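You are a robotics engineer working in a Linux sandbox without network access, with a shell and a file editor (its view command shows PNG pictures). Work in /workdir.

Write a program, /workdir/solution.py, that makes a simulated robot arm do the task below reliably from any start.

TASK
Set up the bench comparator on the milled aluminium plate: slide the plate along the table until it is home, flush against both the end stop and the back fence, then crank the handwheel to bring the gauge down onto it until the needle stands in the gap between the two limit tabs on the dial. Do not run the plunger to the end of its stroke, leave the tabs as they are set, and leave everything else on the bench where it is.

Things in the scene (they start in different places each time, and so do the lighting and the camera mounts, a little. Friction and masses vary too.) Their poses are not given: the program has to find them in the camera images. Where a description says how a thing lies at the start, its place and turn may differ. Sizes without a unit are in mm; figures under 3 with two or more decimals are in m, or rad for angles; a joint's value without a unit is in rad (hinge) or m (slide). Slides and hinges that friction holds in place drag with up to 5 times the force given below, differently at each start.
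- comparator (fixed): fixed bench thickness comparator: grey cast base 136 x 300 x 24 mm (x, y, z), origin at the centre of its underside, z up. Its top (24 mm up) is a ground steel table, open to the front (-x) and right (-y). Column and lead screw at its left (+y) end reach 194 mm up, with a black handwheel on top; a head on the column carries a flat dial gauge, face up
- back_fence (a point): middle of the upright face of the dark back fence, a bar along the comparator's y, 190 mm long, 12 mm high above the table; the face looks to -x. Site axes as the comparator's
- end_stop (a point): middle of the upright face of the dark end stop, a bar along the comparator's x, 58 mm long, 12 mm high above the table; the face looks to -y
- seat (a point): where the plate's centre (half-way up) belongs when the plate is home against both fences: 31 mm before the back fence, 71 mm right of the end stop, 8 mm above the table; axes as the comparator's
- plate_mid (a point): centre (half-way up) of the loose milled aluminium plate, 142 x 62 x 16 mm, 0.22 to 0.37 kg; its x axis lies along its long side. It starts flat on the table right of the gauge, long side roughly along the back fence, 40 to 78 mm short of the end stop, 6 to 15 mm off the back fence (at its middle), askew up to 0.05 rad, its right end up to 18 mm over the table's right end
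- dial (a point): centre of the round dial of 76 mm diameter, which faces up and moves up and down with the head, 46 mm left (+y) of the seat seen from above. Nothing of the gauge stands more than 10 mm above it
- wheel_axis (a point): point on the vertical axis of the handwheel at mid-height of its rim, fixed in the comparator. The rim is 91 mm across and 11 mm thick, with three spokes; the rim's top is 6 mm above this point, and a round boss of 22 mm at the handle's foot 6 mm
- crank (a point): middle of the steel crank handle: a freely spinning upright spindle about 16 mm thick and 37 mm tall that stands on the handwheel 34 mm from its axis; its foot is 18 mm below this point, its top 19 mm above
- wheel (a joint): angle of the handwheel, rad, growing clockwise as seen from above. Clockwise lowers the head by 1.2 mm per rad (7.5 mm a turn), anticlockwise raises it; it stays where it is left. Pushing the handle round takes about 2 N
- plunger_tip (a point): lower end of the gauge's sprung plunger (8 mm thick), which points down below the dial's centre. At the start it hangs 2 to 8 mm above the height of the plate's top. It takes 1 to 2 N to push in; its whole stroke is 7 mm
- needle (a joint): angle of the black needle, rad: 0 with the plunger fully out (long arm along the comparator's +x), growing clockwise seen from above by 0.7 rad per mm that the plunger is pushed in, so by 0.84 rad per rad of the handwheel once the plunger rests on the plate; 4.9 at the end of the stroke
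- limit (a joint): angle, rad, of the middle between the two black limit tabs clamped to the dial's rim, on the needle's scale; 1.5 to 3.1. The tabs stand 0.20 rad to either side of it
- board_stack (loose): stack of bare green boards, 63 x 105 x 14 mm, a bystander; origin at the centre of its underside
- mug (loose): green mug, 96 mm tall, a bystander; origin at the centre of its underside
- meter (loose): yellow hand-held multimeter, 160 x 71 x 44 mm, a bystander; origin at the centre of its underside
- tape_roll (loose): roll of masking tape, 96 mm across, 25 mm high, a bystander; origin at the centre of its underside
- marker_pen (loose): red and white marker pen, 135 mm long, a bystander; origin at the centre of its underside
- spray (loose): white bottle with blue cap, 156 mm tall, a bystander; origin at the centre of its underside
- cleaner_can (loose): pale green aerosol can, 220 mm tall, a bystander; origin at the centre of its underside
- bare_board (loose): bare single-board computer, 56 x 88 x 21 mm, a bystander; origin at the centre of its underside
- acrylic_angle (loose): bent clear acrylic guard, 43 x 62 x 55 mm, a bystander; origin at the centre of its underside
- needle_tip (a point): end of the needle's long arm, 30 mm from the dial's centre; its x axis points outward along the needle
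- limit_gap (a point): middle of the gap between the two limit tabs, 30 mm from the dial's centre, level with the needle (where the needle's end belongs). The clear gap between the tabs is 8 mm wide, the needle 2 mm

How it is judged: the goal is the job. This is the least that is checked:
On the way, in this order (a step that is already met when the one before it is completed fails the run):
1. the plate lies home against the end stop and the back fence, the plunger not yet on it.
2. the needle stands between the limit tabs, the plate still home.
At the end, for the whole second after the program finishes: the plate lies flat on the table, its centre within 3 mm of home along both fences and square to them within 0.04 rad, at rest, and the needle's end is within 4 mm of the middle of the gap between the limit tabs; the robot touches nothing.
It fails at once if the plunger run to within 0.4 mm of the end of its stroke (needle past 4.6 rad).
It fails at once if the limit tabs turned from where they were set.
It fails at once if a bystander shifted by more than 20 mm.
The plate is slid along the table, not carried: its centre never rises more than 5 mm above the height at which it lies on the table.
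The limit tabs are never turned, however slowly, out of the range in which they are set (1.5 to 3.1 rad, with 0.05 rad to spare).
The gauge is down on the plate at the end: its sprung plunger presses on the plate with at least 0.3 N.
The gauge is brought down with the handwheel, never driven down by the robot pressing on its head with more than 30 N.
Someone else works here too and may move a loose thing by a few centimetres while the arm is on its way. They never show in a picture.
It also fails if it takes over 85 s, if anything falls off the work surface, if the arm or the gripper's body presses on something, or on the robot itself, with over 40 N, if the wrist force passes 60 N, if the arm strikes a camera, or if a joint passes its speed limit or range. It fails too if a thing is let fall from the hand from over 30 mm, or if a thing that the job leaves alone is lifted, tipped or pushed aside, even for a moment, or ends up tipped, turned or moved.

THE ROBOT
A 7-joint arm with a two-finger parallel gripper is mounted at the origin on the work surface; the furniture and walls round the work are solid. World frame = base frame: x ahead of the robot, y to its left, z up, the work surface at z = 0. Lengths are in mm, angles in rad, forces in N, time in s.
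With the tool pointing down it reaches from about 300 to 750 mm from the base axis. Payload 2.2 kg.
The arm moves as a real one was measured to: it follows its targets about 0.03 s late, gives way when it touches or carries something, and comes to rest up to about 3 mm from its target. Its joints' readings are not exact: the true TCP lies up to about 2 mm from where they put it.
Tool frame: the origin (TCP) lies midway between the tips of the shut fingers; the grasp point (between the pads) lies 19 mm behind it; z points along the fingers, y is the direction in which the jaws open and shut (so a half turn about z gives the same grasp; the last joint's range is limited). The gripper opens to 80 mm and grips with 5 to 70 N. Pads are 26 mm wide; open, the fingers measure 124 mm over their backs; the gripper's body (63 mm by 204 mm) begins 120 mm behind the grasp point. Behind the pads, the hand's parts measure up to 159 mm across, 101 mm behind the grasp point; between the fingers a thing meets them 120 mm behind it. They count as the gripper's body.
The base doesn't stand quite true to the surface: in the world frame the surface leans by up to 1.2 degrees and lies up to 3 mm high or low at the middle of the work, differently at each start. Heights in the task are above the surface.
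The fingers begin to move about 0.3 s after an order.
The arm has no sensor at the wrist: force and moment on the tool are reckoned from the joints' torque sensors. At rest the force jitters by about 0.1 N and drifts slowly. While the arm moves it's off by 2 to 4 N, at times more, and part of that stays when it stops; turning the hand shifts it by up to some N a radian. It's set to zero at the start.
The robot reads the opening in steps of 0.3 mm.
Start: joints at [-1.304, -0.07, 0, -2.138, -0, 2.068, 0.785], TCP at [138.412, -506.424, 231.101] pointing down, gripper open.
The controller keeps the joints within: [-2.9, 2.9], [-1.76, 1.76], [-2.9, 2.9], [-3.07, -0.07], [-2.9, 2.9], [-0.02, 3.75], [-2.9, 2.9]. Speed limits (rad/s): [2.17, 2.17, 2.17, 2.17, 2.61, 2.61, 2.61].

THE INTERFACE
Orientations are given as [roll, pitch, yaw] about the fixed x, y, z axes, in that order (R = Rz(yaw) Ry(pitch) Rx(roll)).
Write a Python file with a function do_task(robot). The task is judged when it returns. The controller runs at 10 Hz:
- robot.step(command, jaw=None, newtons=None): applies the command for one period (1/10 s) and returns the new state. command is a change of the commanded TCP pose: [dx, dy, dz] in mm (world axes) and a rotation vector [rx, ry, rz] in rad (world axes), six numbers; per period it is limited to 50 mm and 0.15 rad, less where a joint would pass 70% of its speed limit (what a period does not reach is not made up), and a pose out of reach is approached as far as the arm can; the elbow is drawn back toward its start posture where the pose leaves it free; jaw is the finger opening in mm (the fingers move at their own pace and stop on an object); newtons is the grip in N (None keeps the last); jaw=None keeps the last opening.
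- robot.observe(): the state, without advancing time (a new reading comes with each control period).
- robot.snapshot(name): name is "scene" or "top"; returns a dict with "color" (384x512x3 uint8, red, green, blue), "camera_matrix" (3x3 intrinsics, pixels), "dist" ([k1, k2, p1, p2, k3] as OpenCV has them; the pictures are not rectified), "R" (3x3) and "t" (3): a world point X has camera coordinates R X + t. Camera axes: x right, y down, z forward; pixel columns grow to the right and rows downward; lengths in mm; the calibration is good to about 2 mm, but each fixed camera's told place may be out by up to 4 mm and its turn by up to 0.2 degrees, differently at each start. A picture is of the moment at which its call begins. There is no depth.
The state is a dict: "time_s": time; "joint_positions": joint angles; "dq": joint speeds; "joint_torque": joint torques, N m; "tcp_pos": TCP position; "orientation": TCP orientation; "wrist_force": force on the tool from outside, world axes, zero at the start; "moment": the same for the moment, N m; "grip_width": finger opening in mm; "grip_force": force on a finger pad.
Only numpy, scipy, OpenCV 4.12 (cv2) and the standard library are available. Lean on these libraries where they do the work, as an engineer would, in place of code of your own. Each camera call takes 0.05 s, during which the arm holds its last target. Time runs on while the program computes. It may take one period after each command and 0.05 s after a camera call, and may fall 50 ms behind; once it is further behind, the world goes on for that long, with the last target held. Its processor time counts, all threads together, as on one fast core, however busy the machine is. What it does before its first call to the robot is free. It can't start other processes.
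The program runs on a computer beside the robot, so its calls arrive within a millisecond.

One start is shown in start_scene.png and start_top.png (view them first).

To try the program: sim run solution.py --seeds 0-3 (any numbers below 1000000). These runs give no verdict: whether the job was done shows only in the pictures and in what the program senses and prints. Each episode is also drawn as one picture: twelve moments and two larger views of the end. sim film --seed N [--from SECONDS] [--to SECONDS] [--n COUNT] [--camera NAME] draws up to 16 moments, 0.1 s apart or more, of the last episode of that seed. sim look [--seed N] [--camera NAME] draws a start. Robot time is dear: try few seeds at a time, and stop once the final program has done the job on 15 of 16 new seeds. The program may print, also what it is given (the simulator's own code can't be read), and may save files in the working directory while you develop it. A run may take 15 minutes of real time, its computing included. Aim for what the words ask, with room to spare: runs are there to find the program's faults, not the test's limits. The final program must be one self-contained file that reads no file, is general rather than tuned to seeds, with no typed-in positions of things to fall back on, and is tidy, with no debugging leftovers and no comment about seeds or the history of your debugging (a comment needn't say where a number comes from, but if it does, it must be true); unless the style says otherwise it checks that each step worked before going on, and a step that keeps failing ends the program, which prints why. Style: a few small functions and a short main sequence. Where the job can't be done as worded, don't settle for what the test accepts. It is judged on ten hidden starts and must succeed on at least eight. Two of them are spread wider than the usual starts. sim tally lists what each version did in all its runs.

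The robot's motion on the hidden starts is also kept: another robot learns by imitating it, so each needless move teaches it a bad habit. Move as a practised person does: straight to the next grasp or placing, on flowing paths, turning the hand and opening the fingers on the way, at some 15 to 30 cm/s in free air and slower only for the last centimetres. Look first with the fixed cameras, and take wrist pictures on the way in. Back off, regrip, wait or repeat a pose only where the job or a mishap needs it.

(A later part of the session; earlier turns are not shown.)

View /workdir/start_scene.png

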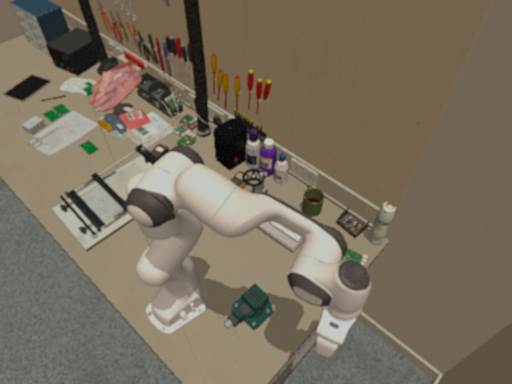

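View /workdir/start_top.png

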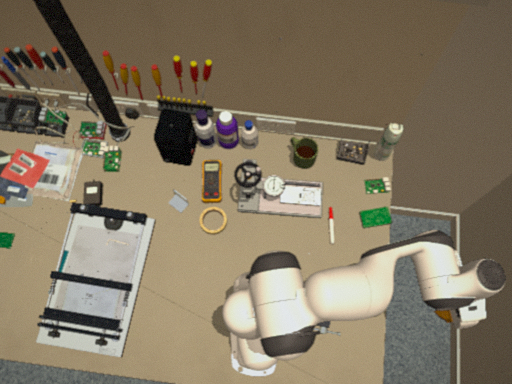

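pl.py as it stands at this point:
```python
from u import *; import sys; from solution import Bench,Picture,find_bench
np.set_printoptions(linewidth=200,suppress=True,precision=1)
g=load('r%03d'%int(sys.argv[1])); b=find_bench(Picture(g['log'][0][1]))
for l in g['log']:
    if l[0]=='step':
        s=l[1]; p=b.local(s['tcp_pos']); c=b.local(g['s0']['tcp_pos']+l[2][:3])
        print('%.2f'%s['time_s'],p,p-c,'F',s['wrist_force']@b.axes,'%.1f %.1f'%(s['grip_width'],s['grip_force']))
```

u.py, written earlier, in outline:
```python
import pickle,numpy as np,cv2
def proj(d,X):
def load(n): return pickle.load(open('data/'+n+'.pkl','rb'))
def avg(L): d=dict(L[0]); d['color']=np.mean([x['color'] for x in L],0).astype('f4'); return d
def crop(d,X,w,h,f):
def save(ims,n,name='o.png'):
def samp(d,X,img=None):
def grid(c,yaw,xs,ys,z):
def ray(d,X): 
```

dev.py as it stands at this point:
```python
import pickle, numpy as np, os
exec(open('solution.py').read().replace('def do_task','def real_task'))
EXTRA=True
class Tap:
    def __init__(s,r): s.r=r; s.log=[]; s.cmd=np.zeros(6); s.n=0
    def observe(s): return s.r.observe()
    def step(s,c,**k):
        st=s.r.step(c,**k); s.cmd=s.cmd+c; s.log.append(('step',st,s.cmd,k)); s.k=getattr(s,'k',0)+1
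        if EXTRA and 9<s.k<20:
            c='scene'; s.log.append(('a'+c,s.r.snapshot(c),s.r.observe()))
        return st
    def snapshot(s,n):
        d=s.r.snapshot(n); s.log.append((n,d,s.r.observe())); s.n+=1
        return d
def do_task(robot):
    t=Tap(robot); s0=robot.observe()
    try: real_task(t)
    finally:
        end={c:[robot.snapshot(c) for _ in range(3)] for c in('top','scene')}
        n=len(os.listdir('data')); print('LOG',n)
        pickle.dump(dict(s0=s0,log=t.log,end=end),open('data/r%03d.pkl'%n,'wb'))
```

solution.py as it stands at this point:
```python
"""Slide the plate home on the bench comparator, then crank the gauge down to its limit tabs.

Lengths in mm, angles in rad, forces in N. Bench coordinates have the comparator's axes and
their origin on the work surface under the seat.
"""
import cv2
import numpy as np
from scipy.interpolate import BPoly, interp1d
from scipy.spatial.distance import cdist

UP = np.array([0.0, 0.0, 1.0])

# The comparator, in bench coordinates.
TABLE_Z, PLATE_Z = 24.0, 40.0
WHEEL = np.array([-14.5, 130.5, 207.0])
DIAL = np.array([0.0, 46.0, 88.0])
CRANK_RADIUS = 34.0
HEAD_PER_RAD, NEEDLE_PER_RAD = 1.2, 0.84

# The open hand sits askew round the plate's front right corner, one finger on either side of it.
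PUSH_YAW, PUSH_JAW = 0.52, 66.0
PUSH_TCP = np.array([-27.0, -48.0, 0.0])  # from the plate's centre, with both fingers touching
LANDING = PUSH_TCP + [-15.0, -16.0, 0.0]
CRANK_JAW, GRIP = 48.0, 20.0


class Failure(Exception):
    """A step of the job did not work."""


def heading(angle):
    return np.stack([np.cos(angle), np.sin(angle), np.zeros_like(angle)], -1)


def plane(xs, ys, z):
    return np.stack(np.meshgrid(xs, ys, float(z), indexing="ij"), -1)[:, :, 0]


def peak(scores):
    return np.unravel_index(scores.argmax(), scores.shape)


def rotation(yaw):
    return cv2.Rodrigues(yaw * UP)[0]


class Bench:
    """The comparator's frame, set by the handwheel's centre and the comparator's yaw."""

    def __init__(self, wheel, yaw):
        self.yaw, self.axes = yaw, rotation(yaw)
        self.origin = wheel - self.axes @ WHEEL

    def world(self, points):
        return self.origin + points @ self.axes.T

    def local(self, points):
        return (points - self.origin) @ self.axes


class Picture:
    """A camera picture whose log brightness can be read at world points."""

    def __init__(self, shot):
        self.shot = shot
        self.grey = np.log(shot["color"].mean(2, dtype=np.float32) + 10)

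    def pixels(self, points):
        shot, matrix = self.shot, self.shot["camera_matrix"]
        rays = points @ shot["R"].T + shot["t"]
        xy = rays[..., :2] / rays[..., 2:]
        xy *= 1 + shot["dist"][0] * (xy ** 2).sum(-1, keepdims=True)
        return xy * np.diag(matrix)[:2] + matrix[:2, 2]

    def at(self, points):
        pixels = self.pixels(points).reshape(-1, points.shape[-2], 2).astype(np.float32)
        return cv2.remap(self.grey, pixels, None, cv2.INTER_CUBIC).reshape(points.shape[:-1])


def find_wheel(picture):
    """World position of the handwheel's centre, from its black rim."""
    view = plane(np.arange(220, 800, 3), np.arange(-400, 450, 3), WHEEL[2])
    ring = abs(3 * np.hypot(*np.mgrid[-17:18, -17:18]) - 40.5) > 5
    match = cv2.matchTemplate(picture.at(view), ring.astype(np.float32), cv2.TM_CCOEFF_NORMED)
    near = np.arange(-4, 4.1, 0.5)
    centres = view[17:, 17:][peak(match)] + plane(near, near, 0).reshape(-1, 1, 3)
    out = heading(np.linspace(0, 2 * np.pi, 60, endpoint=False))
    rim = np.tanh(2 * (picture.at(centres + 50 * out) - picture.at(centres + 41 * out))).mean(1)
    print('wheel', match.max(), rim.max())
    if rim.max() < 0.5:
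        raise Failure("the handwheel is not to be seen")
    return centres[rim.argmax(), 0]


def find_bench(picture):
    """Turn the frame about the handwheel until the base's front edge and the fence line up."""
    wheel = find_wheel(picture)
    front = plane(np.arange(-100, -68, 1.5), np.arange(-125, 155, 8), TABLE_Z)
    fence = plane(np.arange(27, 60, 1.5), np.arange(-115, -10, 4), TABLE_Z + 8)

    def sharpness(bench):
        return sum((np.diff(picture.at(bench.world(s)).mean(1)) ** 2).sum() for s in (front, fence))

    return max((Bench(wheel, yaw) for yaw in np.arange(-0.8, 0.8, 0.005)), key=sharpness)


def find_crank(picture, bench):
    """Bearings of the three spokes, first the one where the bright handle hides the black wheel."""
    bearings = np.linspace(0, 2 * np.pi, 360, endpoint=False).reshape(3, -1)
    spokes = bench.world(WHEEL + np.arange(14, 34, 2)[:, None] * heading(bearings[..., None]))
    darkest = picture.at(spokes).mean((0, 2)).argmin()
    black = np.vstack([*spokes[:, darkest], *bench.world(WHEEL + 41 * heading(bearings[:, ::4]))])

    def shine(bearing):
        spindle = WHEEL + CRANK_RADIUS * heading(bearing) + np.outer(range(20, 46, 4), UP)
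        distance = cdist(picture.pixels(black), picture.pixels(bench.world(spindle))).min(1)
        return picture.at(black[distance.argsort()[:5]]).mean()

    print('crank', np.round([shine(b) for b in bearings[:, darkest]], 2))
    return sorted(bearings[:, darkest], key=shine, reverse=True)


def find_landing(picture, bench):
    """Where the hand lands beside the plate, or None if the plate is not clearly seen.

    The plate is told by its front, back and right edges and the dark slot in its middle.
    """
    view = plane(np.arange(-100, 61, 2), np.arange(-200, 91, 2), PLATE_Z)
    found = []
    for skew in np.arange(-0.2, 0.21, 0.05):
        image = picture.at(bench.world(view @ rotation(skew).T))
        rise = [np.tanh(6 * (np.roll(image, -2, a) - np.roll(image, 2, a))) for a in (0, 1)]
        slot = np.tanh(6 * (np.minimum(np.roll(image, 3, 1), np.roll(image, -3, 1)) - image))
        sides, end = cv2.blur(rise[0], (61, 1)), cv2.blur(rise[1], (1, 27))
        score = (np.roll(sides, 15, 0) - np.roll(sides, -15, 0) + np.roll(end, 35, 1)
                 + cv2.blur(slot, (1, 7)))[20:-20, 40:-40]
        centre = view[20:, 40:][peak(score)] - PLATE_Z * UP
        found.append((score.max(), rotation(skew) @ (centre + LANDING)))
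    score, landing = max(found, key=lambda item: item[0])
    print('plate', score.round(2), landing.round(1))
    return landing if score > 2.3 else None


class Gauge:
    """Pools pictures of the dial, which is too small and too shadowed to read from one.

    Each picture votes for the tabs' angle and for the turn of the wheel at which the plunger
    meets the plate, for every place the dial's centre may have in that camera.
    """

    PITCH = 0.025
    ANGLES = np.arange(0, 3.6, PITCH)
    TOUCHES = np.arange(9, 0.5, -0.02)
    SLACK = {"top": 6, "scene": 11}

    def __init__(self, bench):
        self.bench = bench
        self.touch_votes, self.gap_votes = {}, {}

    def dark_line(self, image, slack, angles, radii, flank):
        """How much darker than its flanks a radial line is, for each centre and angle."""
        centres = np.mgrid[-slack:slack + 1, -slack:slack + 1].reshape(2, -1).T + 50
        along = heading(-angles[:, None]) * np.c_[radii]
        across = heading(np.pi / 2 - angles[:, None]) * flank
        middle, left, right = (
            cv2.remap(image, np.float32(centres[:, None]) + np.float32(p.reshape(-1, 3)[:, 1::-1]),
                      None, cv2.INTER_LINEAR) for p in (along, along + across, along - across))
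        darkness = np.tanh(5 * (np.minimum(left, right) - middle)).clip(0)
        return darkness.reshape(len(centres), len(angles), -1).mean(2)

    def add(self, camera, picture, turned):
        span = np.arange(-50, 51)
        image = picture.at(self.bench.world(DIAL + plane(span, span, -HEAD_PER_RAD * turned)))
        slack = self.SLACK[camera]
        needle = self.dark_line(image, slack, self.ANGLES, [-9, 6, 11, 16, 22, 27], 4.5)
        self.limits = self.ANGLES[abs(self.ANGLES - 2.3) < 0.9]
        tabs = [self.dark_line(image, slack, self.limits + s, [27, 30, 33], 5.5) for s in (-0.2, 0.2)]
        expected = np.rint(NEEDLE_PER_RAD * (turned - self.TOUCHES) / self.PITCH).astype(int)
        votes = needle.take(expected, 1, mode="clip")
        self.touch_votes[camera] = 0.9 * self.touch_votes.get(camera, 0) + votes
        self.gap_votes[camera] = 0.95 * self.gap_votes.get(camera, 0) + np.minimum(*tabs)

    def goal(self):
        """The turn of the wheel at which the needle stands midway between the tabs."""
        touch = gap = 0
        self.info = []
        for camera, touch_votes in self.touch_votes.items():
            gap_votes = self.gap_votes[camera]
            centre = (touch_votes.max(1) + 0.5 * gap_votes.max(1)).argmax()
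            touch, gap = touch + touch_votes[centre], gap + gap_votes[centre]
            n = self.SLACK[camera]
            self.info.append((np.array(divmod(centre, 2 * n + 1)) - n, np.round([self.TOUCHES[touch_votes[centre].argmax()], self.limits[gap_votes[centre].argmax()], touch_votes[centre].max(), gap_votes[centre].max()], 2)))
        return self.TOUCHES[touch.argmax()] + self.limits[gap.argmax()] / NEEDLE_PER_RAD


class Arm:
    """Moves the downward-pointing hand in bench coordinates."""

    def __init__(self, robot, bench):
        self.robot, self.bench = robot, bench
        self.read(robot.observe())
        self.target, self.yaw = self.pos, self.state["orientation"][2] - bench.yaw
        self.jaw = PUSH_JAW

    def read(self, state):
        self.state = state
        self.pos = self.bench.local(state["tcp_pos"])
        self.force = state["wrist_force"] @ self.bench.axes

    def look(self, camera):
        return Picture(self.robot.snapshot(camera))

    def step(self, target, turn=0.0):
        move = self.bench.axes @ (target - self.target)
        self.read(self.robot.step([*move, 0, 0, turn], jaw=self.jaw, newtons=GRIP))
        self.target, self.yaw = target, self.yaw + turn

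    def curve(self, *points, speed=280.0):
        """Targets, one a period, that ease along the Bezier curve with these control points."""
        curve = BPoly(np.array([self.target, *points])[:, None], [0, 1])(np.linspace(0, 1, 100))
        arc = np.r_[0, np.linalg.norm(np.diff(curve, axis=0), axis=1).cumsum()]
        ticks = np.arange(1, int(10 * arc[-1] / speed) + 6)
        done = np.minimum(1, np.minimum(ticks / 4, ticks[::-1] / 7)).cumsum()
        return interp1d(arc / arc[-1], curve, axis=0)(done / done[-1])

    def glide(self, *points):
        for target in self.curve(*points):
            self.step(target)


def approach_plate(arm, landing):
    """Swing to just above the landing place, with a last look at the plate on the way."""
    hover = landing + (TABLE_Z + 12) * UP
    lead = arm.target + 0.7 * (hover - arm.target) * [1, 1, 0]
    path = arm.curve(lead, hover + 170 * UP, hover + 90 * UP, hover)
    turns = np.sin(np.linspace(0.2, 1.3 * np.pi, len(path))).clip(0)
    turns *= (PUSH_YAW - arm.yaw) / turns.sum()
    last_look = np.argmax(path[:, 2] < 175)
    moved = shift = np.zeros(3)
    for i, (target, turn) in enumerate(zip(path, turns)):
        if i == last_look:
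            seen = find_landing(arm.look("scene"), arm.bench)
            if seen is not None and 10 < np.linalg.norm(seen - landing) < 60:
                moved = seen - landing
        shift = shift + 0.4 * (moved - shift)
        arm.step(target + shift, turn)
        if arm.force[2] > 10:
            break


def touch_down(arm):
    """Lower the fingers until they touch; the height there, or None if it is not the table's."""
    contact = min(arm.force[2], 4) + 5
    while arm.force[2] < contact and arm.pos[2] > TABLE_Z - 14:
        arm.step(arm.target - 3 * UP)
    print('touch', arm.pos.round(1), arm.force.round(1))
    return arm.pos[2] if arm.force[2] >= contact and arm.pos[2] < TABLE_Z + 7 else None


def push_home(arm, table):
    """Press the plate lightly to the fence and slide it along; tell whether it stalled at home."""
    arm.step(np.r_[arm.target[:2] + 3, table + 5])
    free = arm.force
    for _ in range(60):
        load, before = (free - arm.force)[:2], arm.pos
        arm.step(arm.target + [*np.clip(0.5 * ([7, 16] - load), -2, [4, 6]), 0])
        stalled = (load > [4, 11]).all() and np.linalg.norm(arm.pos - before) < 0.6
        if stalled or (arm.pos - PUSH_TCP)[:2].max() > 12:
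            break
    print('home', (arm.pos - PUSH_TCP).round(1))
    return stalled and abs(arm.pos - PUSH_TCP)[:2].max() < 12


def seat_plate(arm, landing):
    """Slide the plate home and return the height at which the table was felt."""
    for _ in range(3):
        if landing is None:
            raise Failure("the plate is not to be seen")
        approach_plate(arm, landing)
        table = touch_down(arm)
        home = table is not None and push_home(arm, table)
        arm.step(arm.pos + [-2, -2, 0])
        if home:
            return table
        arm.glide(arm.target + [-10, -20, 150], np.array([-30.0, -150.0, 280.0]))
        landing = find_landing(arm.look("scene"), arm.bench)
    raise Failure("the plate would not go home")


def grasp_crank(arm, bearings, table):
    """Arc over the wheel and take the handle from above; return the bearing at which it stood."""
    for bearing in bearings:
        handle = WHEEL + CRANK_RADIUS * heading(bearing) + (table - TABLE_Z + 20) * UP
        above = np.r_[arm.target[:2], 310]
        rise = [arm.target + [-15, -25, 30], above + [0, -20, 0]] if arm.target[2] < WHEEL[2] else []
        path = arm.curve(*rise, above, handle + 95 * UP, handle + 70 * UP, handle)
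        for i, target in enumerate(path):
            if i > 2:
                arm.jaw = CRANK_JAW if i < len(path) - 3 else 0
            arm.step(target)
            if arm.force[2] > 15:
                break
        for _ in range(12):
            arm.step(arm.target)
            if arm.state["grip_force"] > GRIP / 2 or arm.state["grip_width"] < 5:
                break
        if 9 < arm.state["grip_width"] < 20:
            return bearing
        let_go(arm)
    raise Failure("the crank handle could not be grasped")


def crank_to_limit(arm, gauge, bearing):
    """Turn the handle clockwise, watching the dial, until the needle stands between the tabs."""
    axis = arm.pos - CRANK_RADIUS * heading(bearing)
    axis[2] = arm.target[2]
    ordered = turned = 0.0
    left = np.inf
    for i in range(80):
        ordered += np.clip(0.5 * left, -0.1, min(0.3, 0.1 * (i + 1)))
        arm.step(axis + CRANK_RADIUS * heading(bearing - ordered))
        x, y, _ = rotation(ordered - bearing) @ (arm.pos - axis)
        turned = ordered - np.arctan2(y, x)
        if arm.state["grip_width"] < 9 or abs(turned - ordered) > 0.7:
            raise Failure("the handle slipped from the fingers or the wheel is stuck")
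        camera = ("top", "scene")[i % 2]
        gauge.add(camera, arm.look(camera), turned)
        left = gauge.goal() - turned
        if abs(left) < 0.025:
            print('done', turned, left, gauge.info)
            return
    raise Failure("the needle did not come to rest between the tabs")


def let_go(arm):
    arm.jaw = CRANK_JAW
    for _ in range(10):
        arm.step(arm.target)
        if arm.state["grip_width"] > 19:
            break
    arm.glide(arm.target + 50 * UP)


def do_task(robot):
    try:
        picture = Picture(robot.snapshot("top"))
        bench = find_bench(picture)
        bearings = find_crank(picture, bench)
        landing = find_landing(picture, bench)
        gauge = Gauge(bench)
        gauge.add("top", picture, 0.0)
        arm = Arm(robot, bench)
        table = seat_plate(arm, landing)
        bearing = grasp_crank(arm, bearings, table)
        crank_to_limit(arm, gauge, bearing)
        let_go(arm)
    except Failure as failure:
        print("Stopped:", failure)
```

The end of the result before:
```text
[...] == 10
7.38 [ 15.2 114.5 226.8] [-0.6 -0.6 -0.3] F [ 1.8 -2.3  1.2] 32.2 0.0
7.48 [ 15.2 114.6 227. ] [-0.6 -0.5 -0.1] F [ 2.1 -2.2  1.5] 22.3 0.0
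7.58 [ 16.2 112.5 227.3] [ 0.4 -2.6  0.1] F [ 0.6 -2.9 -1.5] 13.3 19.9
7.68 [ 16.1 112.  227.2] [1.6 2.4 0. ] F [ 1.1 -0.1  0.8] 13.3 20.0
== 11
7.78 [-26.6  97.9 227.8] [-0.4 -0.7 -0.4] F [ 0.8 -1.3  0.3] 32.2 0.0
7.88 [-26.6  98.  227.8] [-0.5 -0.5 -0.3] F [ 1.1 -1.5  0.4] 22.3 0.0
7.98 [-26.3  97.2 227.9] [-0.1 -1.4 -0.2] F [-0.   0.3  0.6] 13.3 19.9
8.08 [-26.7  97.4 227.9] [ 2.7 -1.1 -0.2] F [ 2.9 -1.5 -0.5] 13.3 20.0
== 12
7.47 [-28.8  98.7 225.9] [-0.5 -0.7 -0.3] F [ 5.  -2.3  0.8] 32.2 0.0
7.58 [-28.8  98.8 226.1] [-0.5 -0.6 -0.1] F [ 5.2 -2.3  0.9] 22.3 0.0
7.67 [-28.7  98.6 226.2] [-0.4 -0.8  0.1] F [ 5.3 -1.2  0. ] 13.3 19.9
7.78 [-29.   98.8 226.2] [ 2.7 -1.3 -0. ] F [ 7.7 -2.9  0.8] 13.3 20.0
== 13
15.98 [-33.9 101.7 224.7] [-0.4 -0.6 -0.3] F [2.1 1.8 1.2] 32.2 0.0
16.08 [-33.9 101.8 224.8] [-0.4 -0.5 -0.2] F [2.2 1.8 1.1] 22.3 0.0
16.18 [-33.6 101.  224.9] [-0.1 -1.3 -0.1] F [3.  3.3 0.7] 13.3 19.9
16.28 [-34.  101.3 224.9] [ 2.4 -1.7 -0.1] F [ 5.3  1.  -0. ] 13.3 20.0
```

```bash
cd /workdir; cat > dev2.py <<'E'
exec(open('dev.py').read().replace("9<s.k<20","s.k>28 and s.k<52").replace("s.k=getattr(s,'k',0)+1","s.k=getattr(s,'k',0)+1\n        if s.k>56: raise Failure('enough')"))
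E
sim run dev2.py --seeds 11;python3 pl.py 14 | sed -n 28,50p;  python3 -c "
from u import *; from solution import *
g=load('r014'); L=[l for l in g['log'] if l[0]!='step']; b=find_bench(Picture(L[0][1]))
A=[l for l in L if l[0]=='ascene'][::2]
print([b.local(l[2]['tcp_pos']).round() for l in A])
save([1.3*samp(l[1],b.world(plane(np.arange(70,-90,-.4),np.arange(40,-170,-.4),40))) for l in A],3)"
```

View /workdir/o.png

```text
seed 11: ran (8.68 s, 0.08 s of it while the program computed)
  peaks (forces smoothed over 0.04 s; joint_speed as a share of its limit): {'wrist_N': 9.54, 'joint_speed': 0.34}
  printed:
    wheel 0.6052642 0.95823175
    crank [3.87 4.62 3.85]
    plate 3.78 [ -50. -110.    0.]
    plate 2.38 [ -48.2 -116.6    0. ]
    touch [ -50.1 -110.4   19.6] [0.1 1.9 8.2]
    home [14.3 -2.7 24.5]
    plate 2.84 [-38. -68.   0.]
    Stopped: enough
    LOG 14
seed 11 drawn, picture: /workdir/pics/film_15_11.png
1 run
2.88 [ -50.5 -110.4   25.7] [-0.5 -0.4  1.7] F [3.4 1.9 1.8] 66.0 0.0
2.98 [ -50.4 -110.4   22.8] [-0.4 -0.4  1.8] F [2.3 2.5 2.1] 66.0 0.0
3.08 [ -50.2 -110.4   20.4] [-0.2 -0.4  2.4] F [1.4 2.3 4.8] 66.0 2.3
3.23 [ -50.1 -110.4   19.6] [-0.1 -0.4  4.6] F [0.1 1.9 8.2] 66.0 3.8
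3.38 [ -48.6 -109.9   21.2] [-1.6 -2.9 -3.4] F [-0.6  1.4  1.9] 66.0 1.7
3.53 [ -44.5 -104.8   26.4] [-1.  -3.8  1.8] F [2.  0.1 2.2] 66.0 0.0
3.68 [-42.1 -97.5  24.9] [-2.6 -2.5  0.3] F [1.3 1.7 0.4] 66.0 0.0
3.83 [-37.1 -92.   25.2] [-1.6 -3.   0.6] F [2.4 0.7 0.8] 66.0 0.3
3.98 [-33.5 -85.9  25.2] [-2.  -2.9  0.6] F [2.2 1.6 1.4] 66.0 0.3
4.13 [-29.4 -79.8  25.2] [-1.9 -2.8  0.6] F [1.5 0.9 1.1] 66.0 0.3
4.28 [-25.4 -73.8  25.2] [-1.9 -2.8  0.6] F [ 1.3  1.  -0.1] 66.0 0.3
4.43 [-21.5 -67.8  25.2] [-2.  -2.8  0.6] F [1.9 1.3 0.6] 66.0 0.3
4.58 [-18.2 -62.   25. ] [-2.7 -3.   0.4] F [0.9 0.  1. ] 66.0 1.0
4.73 [-15.1 -56.   24.8] [-3.6 -3.   0.2] F [1.  0.4 0.1] 66.0 1.1
4.88 [-12.7 -50.7  24.5] [-5.2 -3.7 -0.1] F [-2.8  0.1  3.4] 66.0 3.2
5.03 [-13.6 -50.1  24.4] [ 1.1  2.6 -0.2] F [2.2 4.  0.1] 66.0 0.4
5.18 [-14.3 -55.5  27. ] [ 0.9 -1.8 -4.7] F [ 2.   0.9 -0.6] 66.0 0.0
5.33 [-14.3 -55.8  39. ] [ 1.9  0.1 -7.1] F [ 1.6  2.1 -2.3] 66.0 0.0
5.48 [-15.3 -59.6  58.4] [ 2.3  0.2 -9.2] F [ 3.4  2.2 -1.8] 66.0 0.0
5.63 [-17.1 -65.1  84. ] [  2.2   0.9 -12. ] F [ 2.1  3.6 -2.4] 66.0 0.0
5.78 [-19.  -72.2 114.4] [ 2.1  1.5 -9.6] F [ 1.7  2.9 -1.2] 66.0 0.0
5.93 [-21.  -80.1 141.2] [  1.8   2.5 -10.4] F [ 2.9  3.6 -0.8] 66.0 0.0
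6.08 [-22.5 -89.9 168.5] [  2.    3.3 -10.3] F [ 1.1  3.6 -1.3] 66.0 0.0
wheel 0.6052642 0.95823175
[array([ -50., -110.,   20.]), array([ -47., -109.,   24.]), array([-40., -96.,  25.]), array([-32., -84.,  25.]), array([-24., -72.,  25.]), array([-17., -60.,  25.]), array([-13., -49.,  25.]), array([-14., -56.,  30.]), array([-16., -61.,  67.]), array([-20., -75., 124.]), array([-23., -94., 178.]), array([ -26., -117.,  227.])]
```

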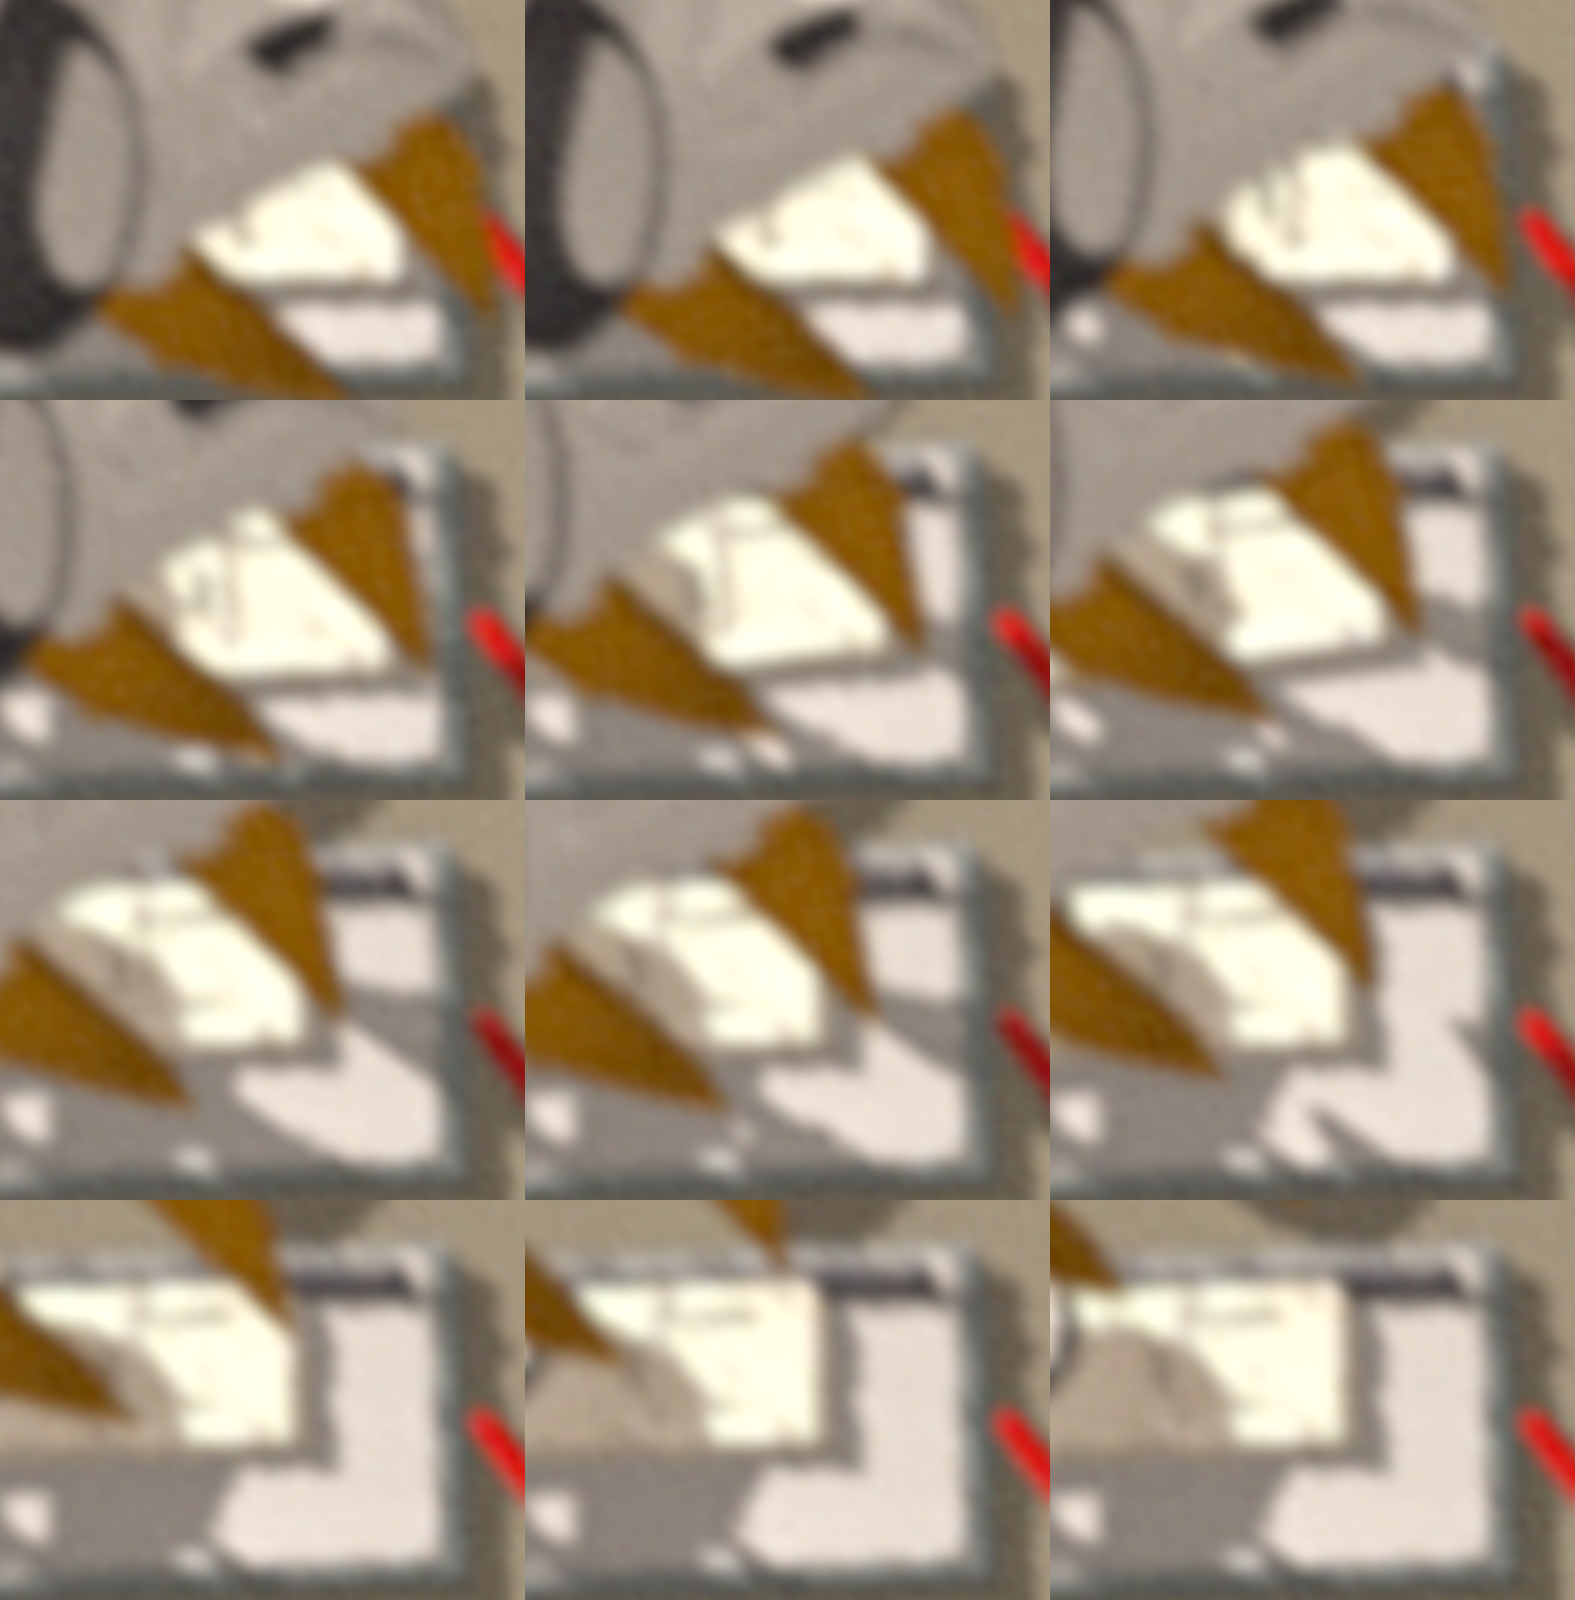

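```bash
cd /workdir; python3 - <<'E'
s=open('solution.py').read()
a=s.index("def push_home"); b=s.index("def seat_plate")
s=s[:a]+'''def push_home(arm, table):
    """Press the plate lightly to the fence and slide it along; tell whether it stalled at home."""
    arm.step(np.r_[arm.target[:2] + [3, 0], table + 5])
    free, at_fence = arm.force, False
    for _ in range(60):
        load, before = (free - arm.force)[:2], arm.pos
        at_fence = at_fence or load[0] > 4
        pace = np.clip(0.5 * ([7, 16] - load), -2, [5, 7 if at_fence else 1])
        arm.step(arm.target + [*pace, 0])
        stalled = (load > [4, 11]).all() and np.linalg.norm(arm.pos - before) < 0.6
        if stalled or (arm.pos - PUSH_TCP)[:2].max() > 20:
            break
    print('home', (arm.pos - PUSH_TCP).round(1))
    return stalled and abs(arm.pos - PUSH_TCP)[:2].max() < 20


'''+s[b:]
open('solution.py','w').write(s)
E
sed -i 's/s.k>28 and s.k<52/s.k>28 and s.k<56 and s.k%2/; s/s.k>56/s.k>58/' dev2.py; sim run dev2.py --seeds 10-11;for n in 15 16; do python3 pl.py $n | sed -n 28,56p; done;  python3 -c "
from u import *; from solution import *
ims=[]
for n in 'r015','r016':
  g=load(n); L=[l for l in g['log'] if l[0]!='step']; b=find_bench(Picture(L[0][1]))
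  A=[l for l in L if l[0]=='ascene'][2::2][:6]
  print([b.local(l[2]['tcp_pos']).round() for l in A])
  ims+=[1.3*samp(l[1],b.world(plane(np.arange(70,-90,-.4),np.arange(40,-170,-.4),40))) for l in A]
save(ims,3)"
```

View /workdir/o.png

```text
seed 10: ran (8.38 s, 0.08 s of it while the program computed)
  peaks (forces smoothed over 0.04 s; joint_speed as a share of its limit): {'wrist_N': 16.26, 'joint_speed': 0.36}
  printed:
    wheel 0.5676331 0.8622211
    crank [4.16 4.12 4.9 ]
    plate 3.86 [ -48. -122.    0.]
    plate 1.98 [ -46. -122.    0.]
    touch [ -48.3 -122.3   24.1] [-0.3 -1.4  9.7]
    home [ 3.4 -1.1 27.5]
    Stopped: enough
    LOG 15
seed 11: ran (8.38 s, 0.08 s of it while the program computed)
  peaks (forces smoothed over 0.04 s; joint_speed as a share of its limit): {'wrist_N': 15.81, 'joint_speed': 0.34}
  printed:
    wheel 0.6052642 0.95823175
    crank [3.87 4.62 3.85]
    plate 3.78 [ -50. -110.    0.]
    plate 2.38 [ -48.2 -116.6    0. ]
    touch [ -50.1 -110.4   19.6] [0.1 1.9 8.2]
    home [14.7  2.8 23.5]
    Stopped: enough
    LOG 16
seed 10 drawn, picture: /workdir/pics/film_17_10.png
seed 11 drawn, picture: /workdir/pics/film_17_11.png
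2 run
2.88 [ -48.6 -122.2   25.6] [-0.6 -0.2  1.6] F [ 2.3 -2.6  0.1] 66.0 0.0
2.98 [ -48.3 -122.3   24.1] [-0.3 -0.3  3.1] F [-0.3 -1.4  9.7] 66.0 4.6
3.08 [ -46.9 -122.5   25.8] [-1.9 -0.5 -3.2] F [ 1.2 -2.6 -0.7] 66.0 0.0
3.23 [ -42.7 -122.3   30.3] [-1.2 -1.3  1.2] F [ 2.  -3.4  1.2] 66.0 0.0
3.33 [ -39.7 -120.6   30.1] [-2.1 -0.6  1. ] F [ 1.2 -1.5  0.7] 66.0 0.0
3.48 [ -35.6 -119.4   29.2] [-1.5 -0.4  0.2] F [ 2.1 -2.2 -0.5] 66.0 0.0
3.58 [ -32.1 -118.8   29.7] [-1.9 -0.8  0.6] F [ 1.8 -3.  -0.6] 66.0 0.0
3.73 [ -28.3 -117.2   29.6] [-1.9 -0.2  0.5] F [ 1.8 -3.6  0.8] 66.0 0.4
3.83 [ -24.8 -116.7   29.7] [-2.2 -0.7  0.6] F [ 1.7 -3.  -0.2] 66.0 0.2
3.98 [ -22.3 -115.6   29.2] [-3.5 -0.6  0.1] F [-0.6 -3.1  1.4] 66.0 1.8
4.08 [ -21.8 -115.5   29.2] [-5.6 -1.5  0.1] F [-4.3 -4.6  1.6] 66.0 3.2
4.23 [ -21.7 -113.3   28.9] [-6.2 -6.3 -0.1] F [-6.6 -5.9  3.6] 66.0 4.2
4.33 [ -21.9 -105.7   28. ] [-6. -5. -1.] F [-6.4 -5.4  4.2] 66.0 4.3
4.48 [-22.2 -98.2  28.1] [-6.1 -4.1 -0.9] F [-4.4 -5.9  1.7] 66.0 3.6
4.58 [-22.2 -93.3  28. ] [-6.7 -5.6 -1. ] F [-7.3 -6.4  3.4] 66.0 4.4
4.73 [-22.5 -86.3  28.2] [-6.3 -4.6 -0.9] F [-6.5 -6.2  0.6] 66.0 3.9
4.83 [-22.6 -81.   28.1] [-6.1 -5.6 -0.9] F [-5.8 -6.1  2.8] 66.0 3.8
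4.98 [-22.8 -73.9  28.2] [-6.3 -4.7 -0.8] F [-6.3 -4.6  1.9] 66.0 3.8
5.08 [-23.  -68.6  28.2] [-6.1 -6.4 -0.8] F [-6.  -6.   2.8] 66.0 3.9
5.23 [-23.2 -60.6  28.3] [-6.2 -4.7 -0.8] F [-6.2 -6.2  3.1] 66.0 3.9
5.33 [-23.4 -55.9  28.2] [-6.2 -6.2 -0.9] F [-4.3 -6.6  0.9] 66.0 3.5
5.48 [-23.4 -50.1  27.4] [-7.  -6.4 -1.7] F [-6.5 -8.6  1.4] 66.0 5.2
5.58 [-23.5 -49.2  27.5] [ -6.8 -10.5  -1.6] F [ -6.3 -16.   -1.2] 66.0 8.8
5.73 [-23.6 -49.1  27.5] [ -6.5 -11.6  -1.6] F [ -6.7 -18.   -0.5] 66.2 9.4
5.83 [-24.6 -50.4  27.3] [ 0.9  0.7 -0.2] F [ 0.6 -2.5 -0.4] 66.0 1.5
5.98 [-26.3 -54.5  29.4] [ 1.  -0.3 -3.7] F [ 2.7 -2.3 -1.4] 66.0 0.0
6.08 [-26.8 -58.   38.8] [ 2.5 -0.  -7.2] F [ 2.  -2.8 -2.4] 66.0 0.0
6.23 [-28.8 -61.5  58.4] [ 1.8 -0.3 -7.7] F [ 1.3 -1.1 -1.9] 66.0 0.0
6.33 [-29.3 -64.6  80.5] [  1.9  -1.3 -12.7] F [ 1.7 -2.8 -2.3] 66.0 0.0
2.88 [ -50.5 -110.4   25.7] [-0.5 -0.4  1.7] F [3.4 1.9 1.8] 66.0 0.0
2.98 [ -50.4 -110.4   22.8] [-0.4 -0.4  1.8] F [2.3 2.5 2.1] 66.0 0.0
3.08 [ -50.2 -110.4   20.4] [-0.2 -0.4  2.4] F [1.4 2.3 4.8] 66.0 2.3
3.23 [ -50.1 -110.4   19.6] [-0.1 -0.4  4.6] F [0.1 1.9 8.2] 66.0 3.8
3.33 [ -48.7 -110.6   21.1] [-1.7 -0.6 -3.5] F [0.2 2.8 1.8] 66.0 1.8
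3.48 [ -44.5 -110.6   26.4] [-1.  -1.6  1.8] F [2.8 2.8 1.3] 66.0 0.0
3.58 [ -41.3 -108.9   25.6] [-2.6 -0.9  1. ] F [2.3 1.4 0.8] 66.0 0.0
3.73 [ -35.9 -107.5   24.7] [-1.8 -0.5  0.1] F [ 1.8  2.8 -0.1] 66.0 0.0
3.83 [ -31.5 -106.8   25.4] [-1.8 -0.8  0.8] F [2.7 1.7 0.8] 66.0 0.0
3.98 [ -27.1 -105.3   25.2] [-2.1 -0.3  0.6] F [1.9 2.8 1.4] 66.0 0.0
4.08 [ -23.2 -104.8   25.1] [-2.6 -0.8  0.5] F [0.6 1.2 1.2] 66.0 0.3
4.23 [ -18.7 -103.7   25. ] [-1.8 -0.7  0.4] F [1.2 2.1 1.5] 66.0 0.4
4.33 [ -15.4 -102.9   25.2] [-2.5 -0.9  0.6] F [1.1 0.9 0.2] 66.0 0.3
4.48 [ -11.9 -101.4   24.8] [-3.  -0.4  0.2] F [-0.   2.5  2.2] 66.0 1.2
4.58 [ -11.1 -101.    24.7] [-5.5 -1.   0.1] F [-3.1  1.1  3.6] 66.0 3.1
4.73 [ -10.8 -100.9   24.7] [-7.2 -1.9  0.1] F [-4.8  0.1  4.4] 66.0 4.2
4.83 [-10.7 -99.   24.4] [-8.1 -6.7 -0.2] F [-7.5 -1.8  4.6] 66.0 4.8
4.98 [-10.8 -91.6  24.2] [-7.9 -4.9 -0.4] F [-8.1 -2.6  5.4] 66.0 5.3
5.08 [-10.9 -86.7  24. ] [-7.4 -5.4 -0.6] F [-8.7 -3.3  5.8] 66.0 5.4
5.23 [-11.3 -81.6  23.9] [-6.8 -5.2 -0.7] F [-6.3 -2.5  4. ] 66.0 4.7
5.33 [-11.4 -76.8  23.9] [-7.2 -5.9 -0.7] F [-7.9 -2.9  3.7] 66.0 4.9
5.48 [-11.6 -70.6  23.9] [-6.9 -4.8 -0.7] F [-6.  -2.7  4.1] 66.0 4.5
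5.58 [-11.6 -66.3  23.9] [-7.3 -5.8 -0.7] F [-6.9 -2.8  5.2] 66.0 5.0
5.73 [-11.8 -60.5  23.8] [-7.4 -5.1 -0.8] F [-6.6 -2.8  5.7] 66.0 5.1
5.83 [-12.  -56.5  23.7] [-7.7 -6.4 -0.9] F [-5.5 -4.9  1. ] 66.0 4.6
5.98 [-12.1 -51.8  23.6] [-8.5 -5.8 -1. ] F [-6.  -4.1  2.3] 66.0 4.9
6.08 [-12.2 -48.4  23.6] [-9. -7. -1.] F [-7.5 -3.9  2.1] 66.0 5.0
6.23 [-12.3 -45.4  23.6] [-8.8 -8.6 -1. ] F [-6.9 -9.   2.9] 66.0 8.1
6.33 [-12.3 -45.2  23.5] [ -8.7 -10.6  -1.1] F [ -7.3 -10.8   2.8] 66.0 8.8
wheel 0.5676331 0.8622211
[array([ -30., -118.,   30.]), array([ -22., -115.,   29.]), array([-22., -90.,  28.]), array([-23., -65.,  28.]), array([-24., -49.,  27.]), array([-27., -60.,  46.])]
wheel 0.6052642 0.95823175
[array([ -39., -108.,   25.]), array([ -21., -104.,   25.]), array([ -11., -101.,   25.]), array([-11., -84.,  24.]), array([-12., -64.,  24.]), array([-12., -46.,  24.])]
```

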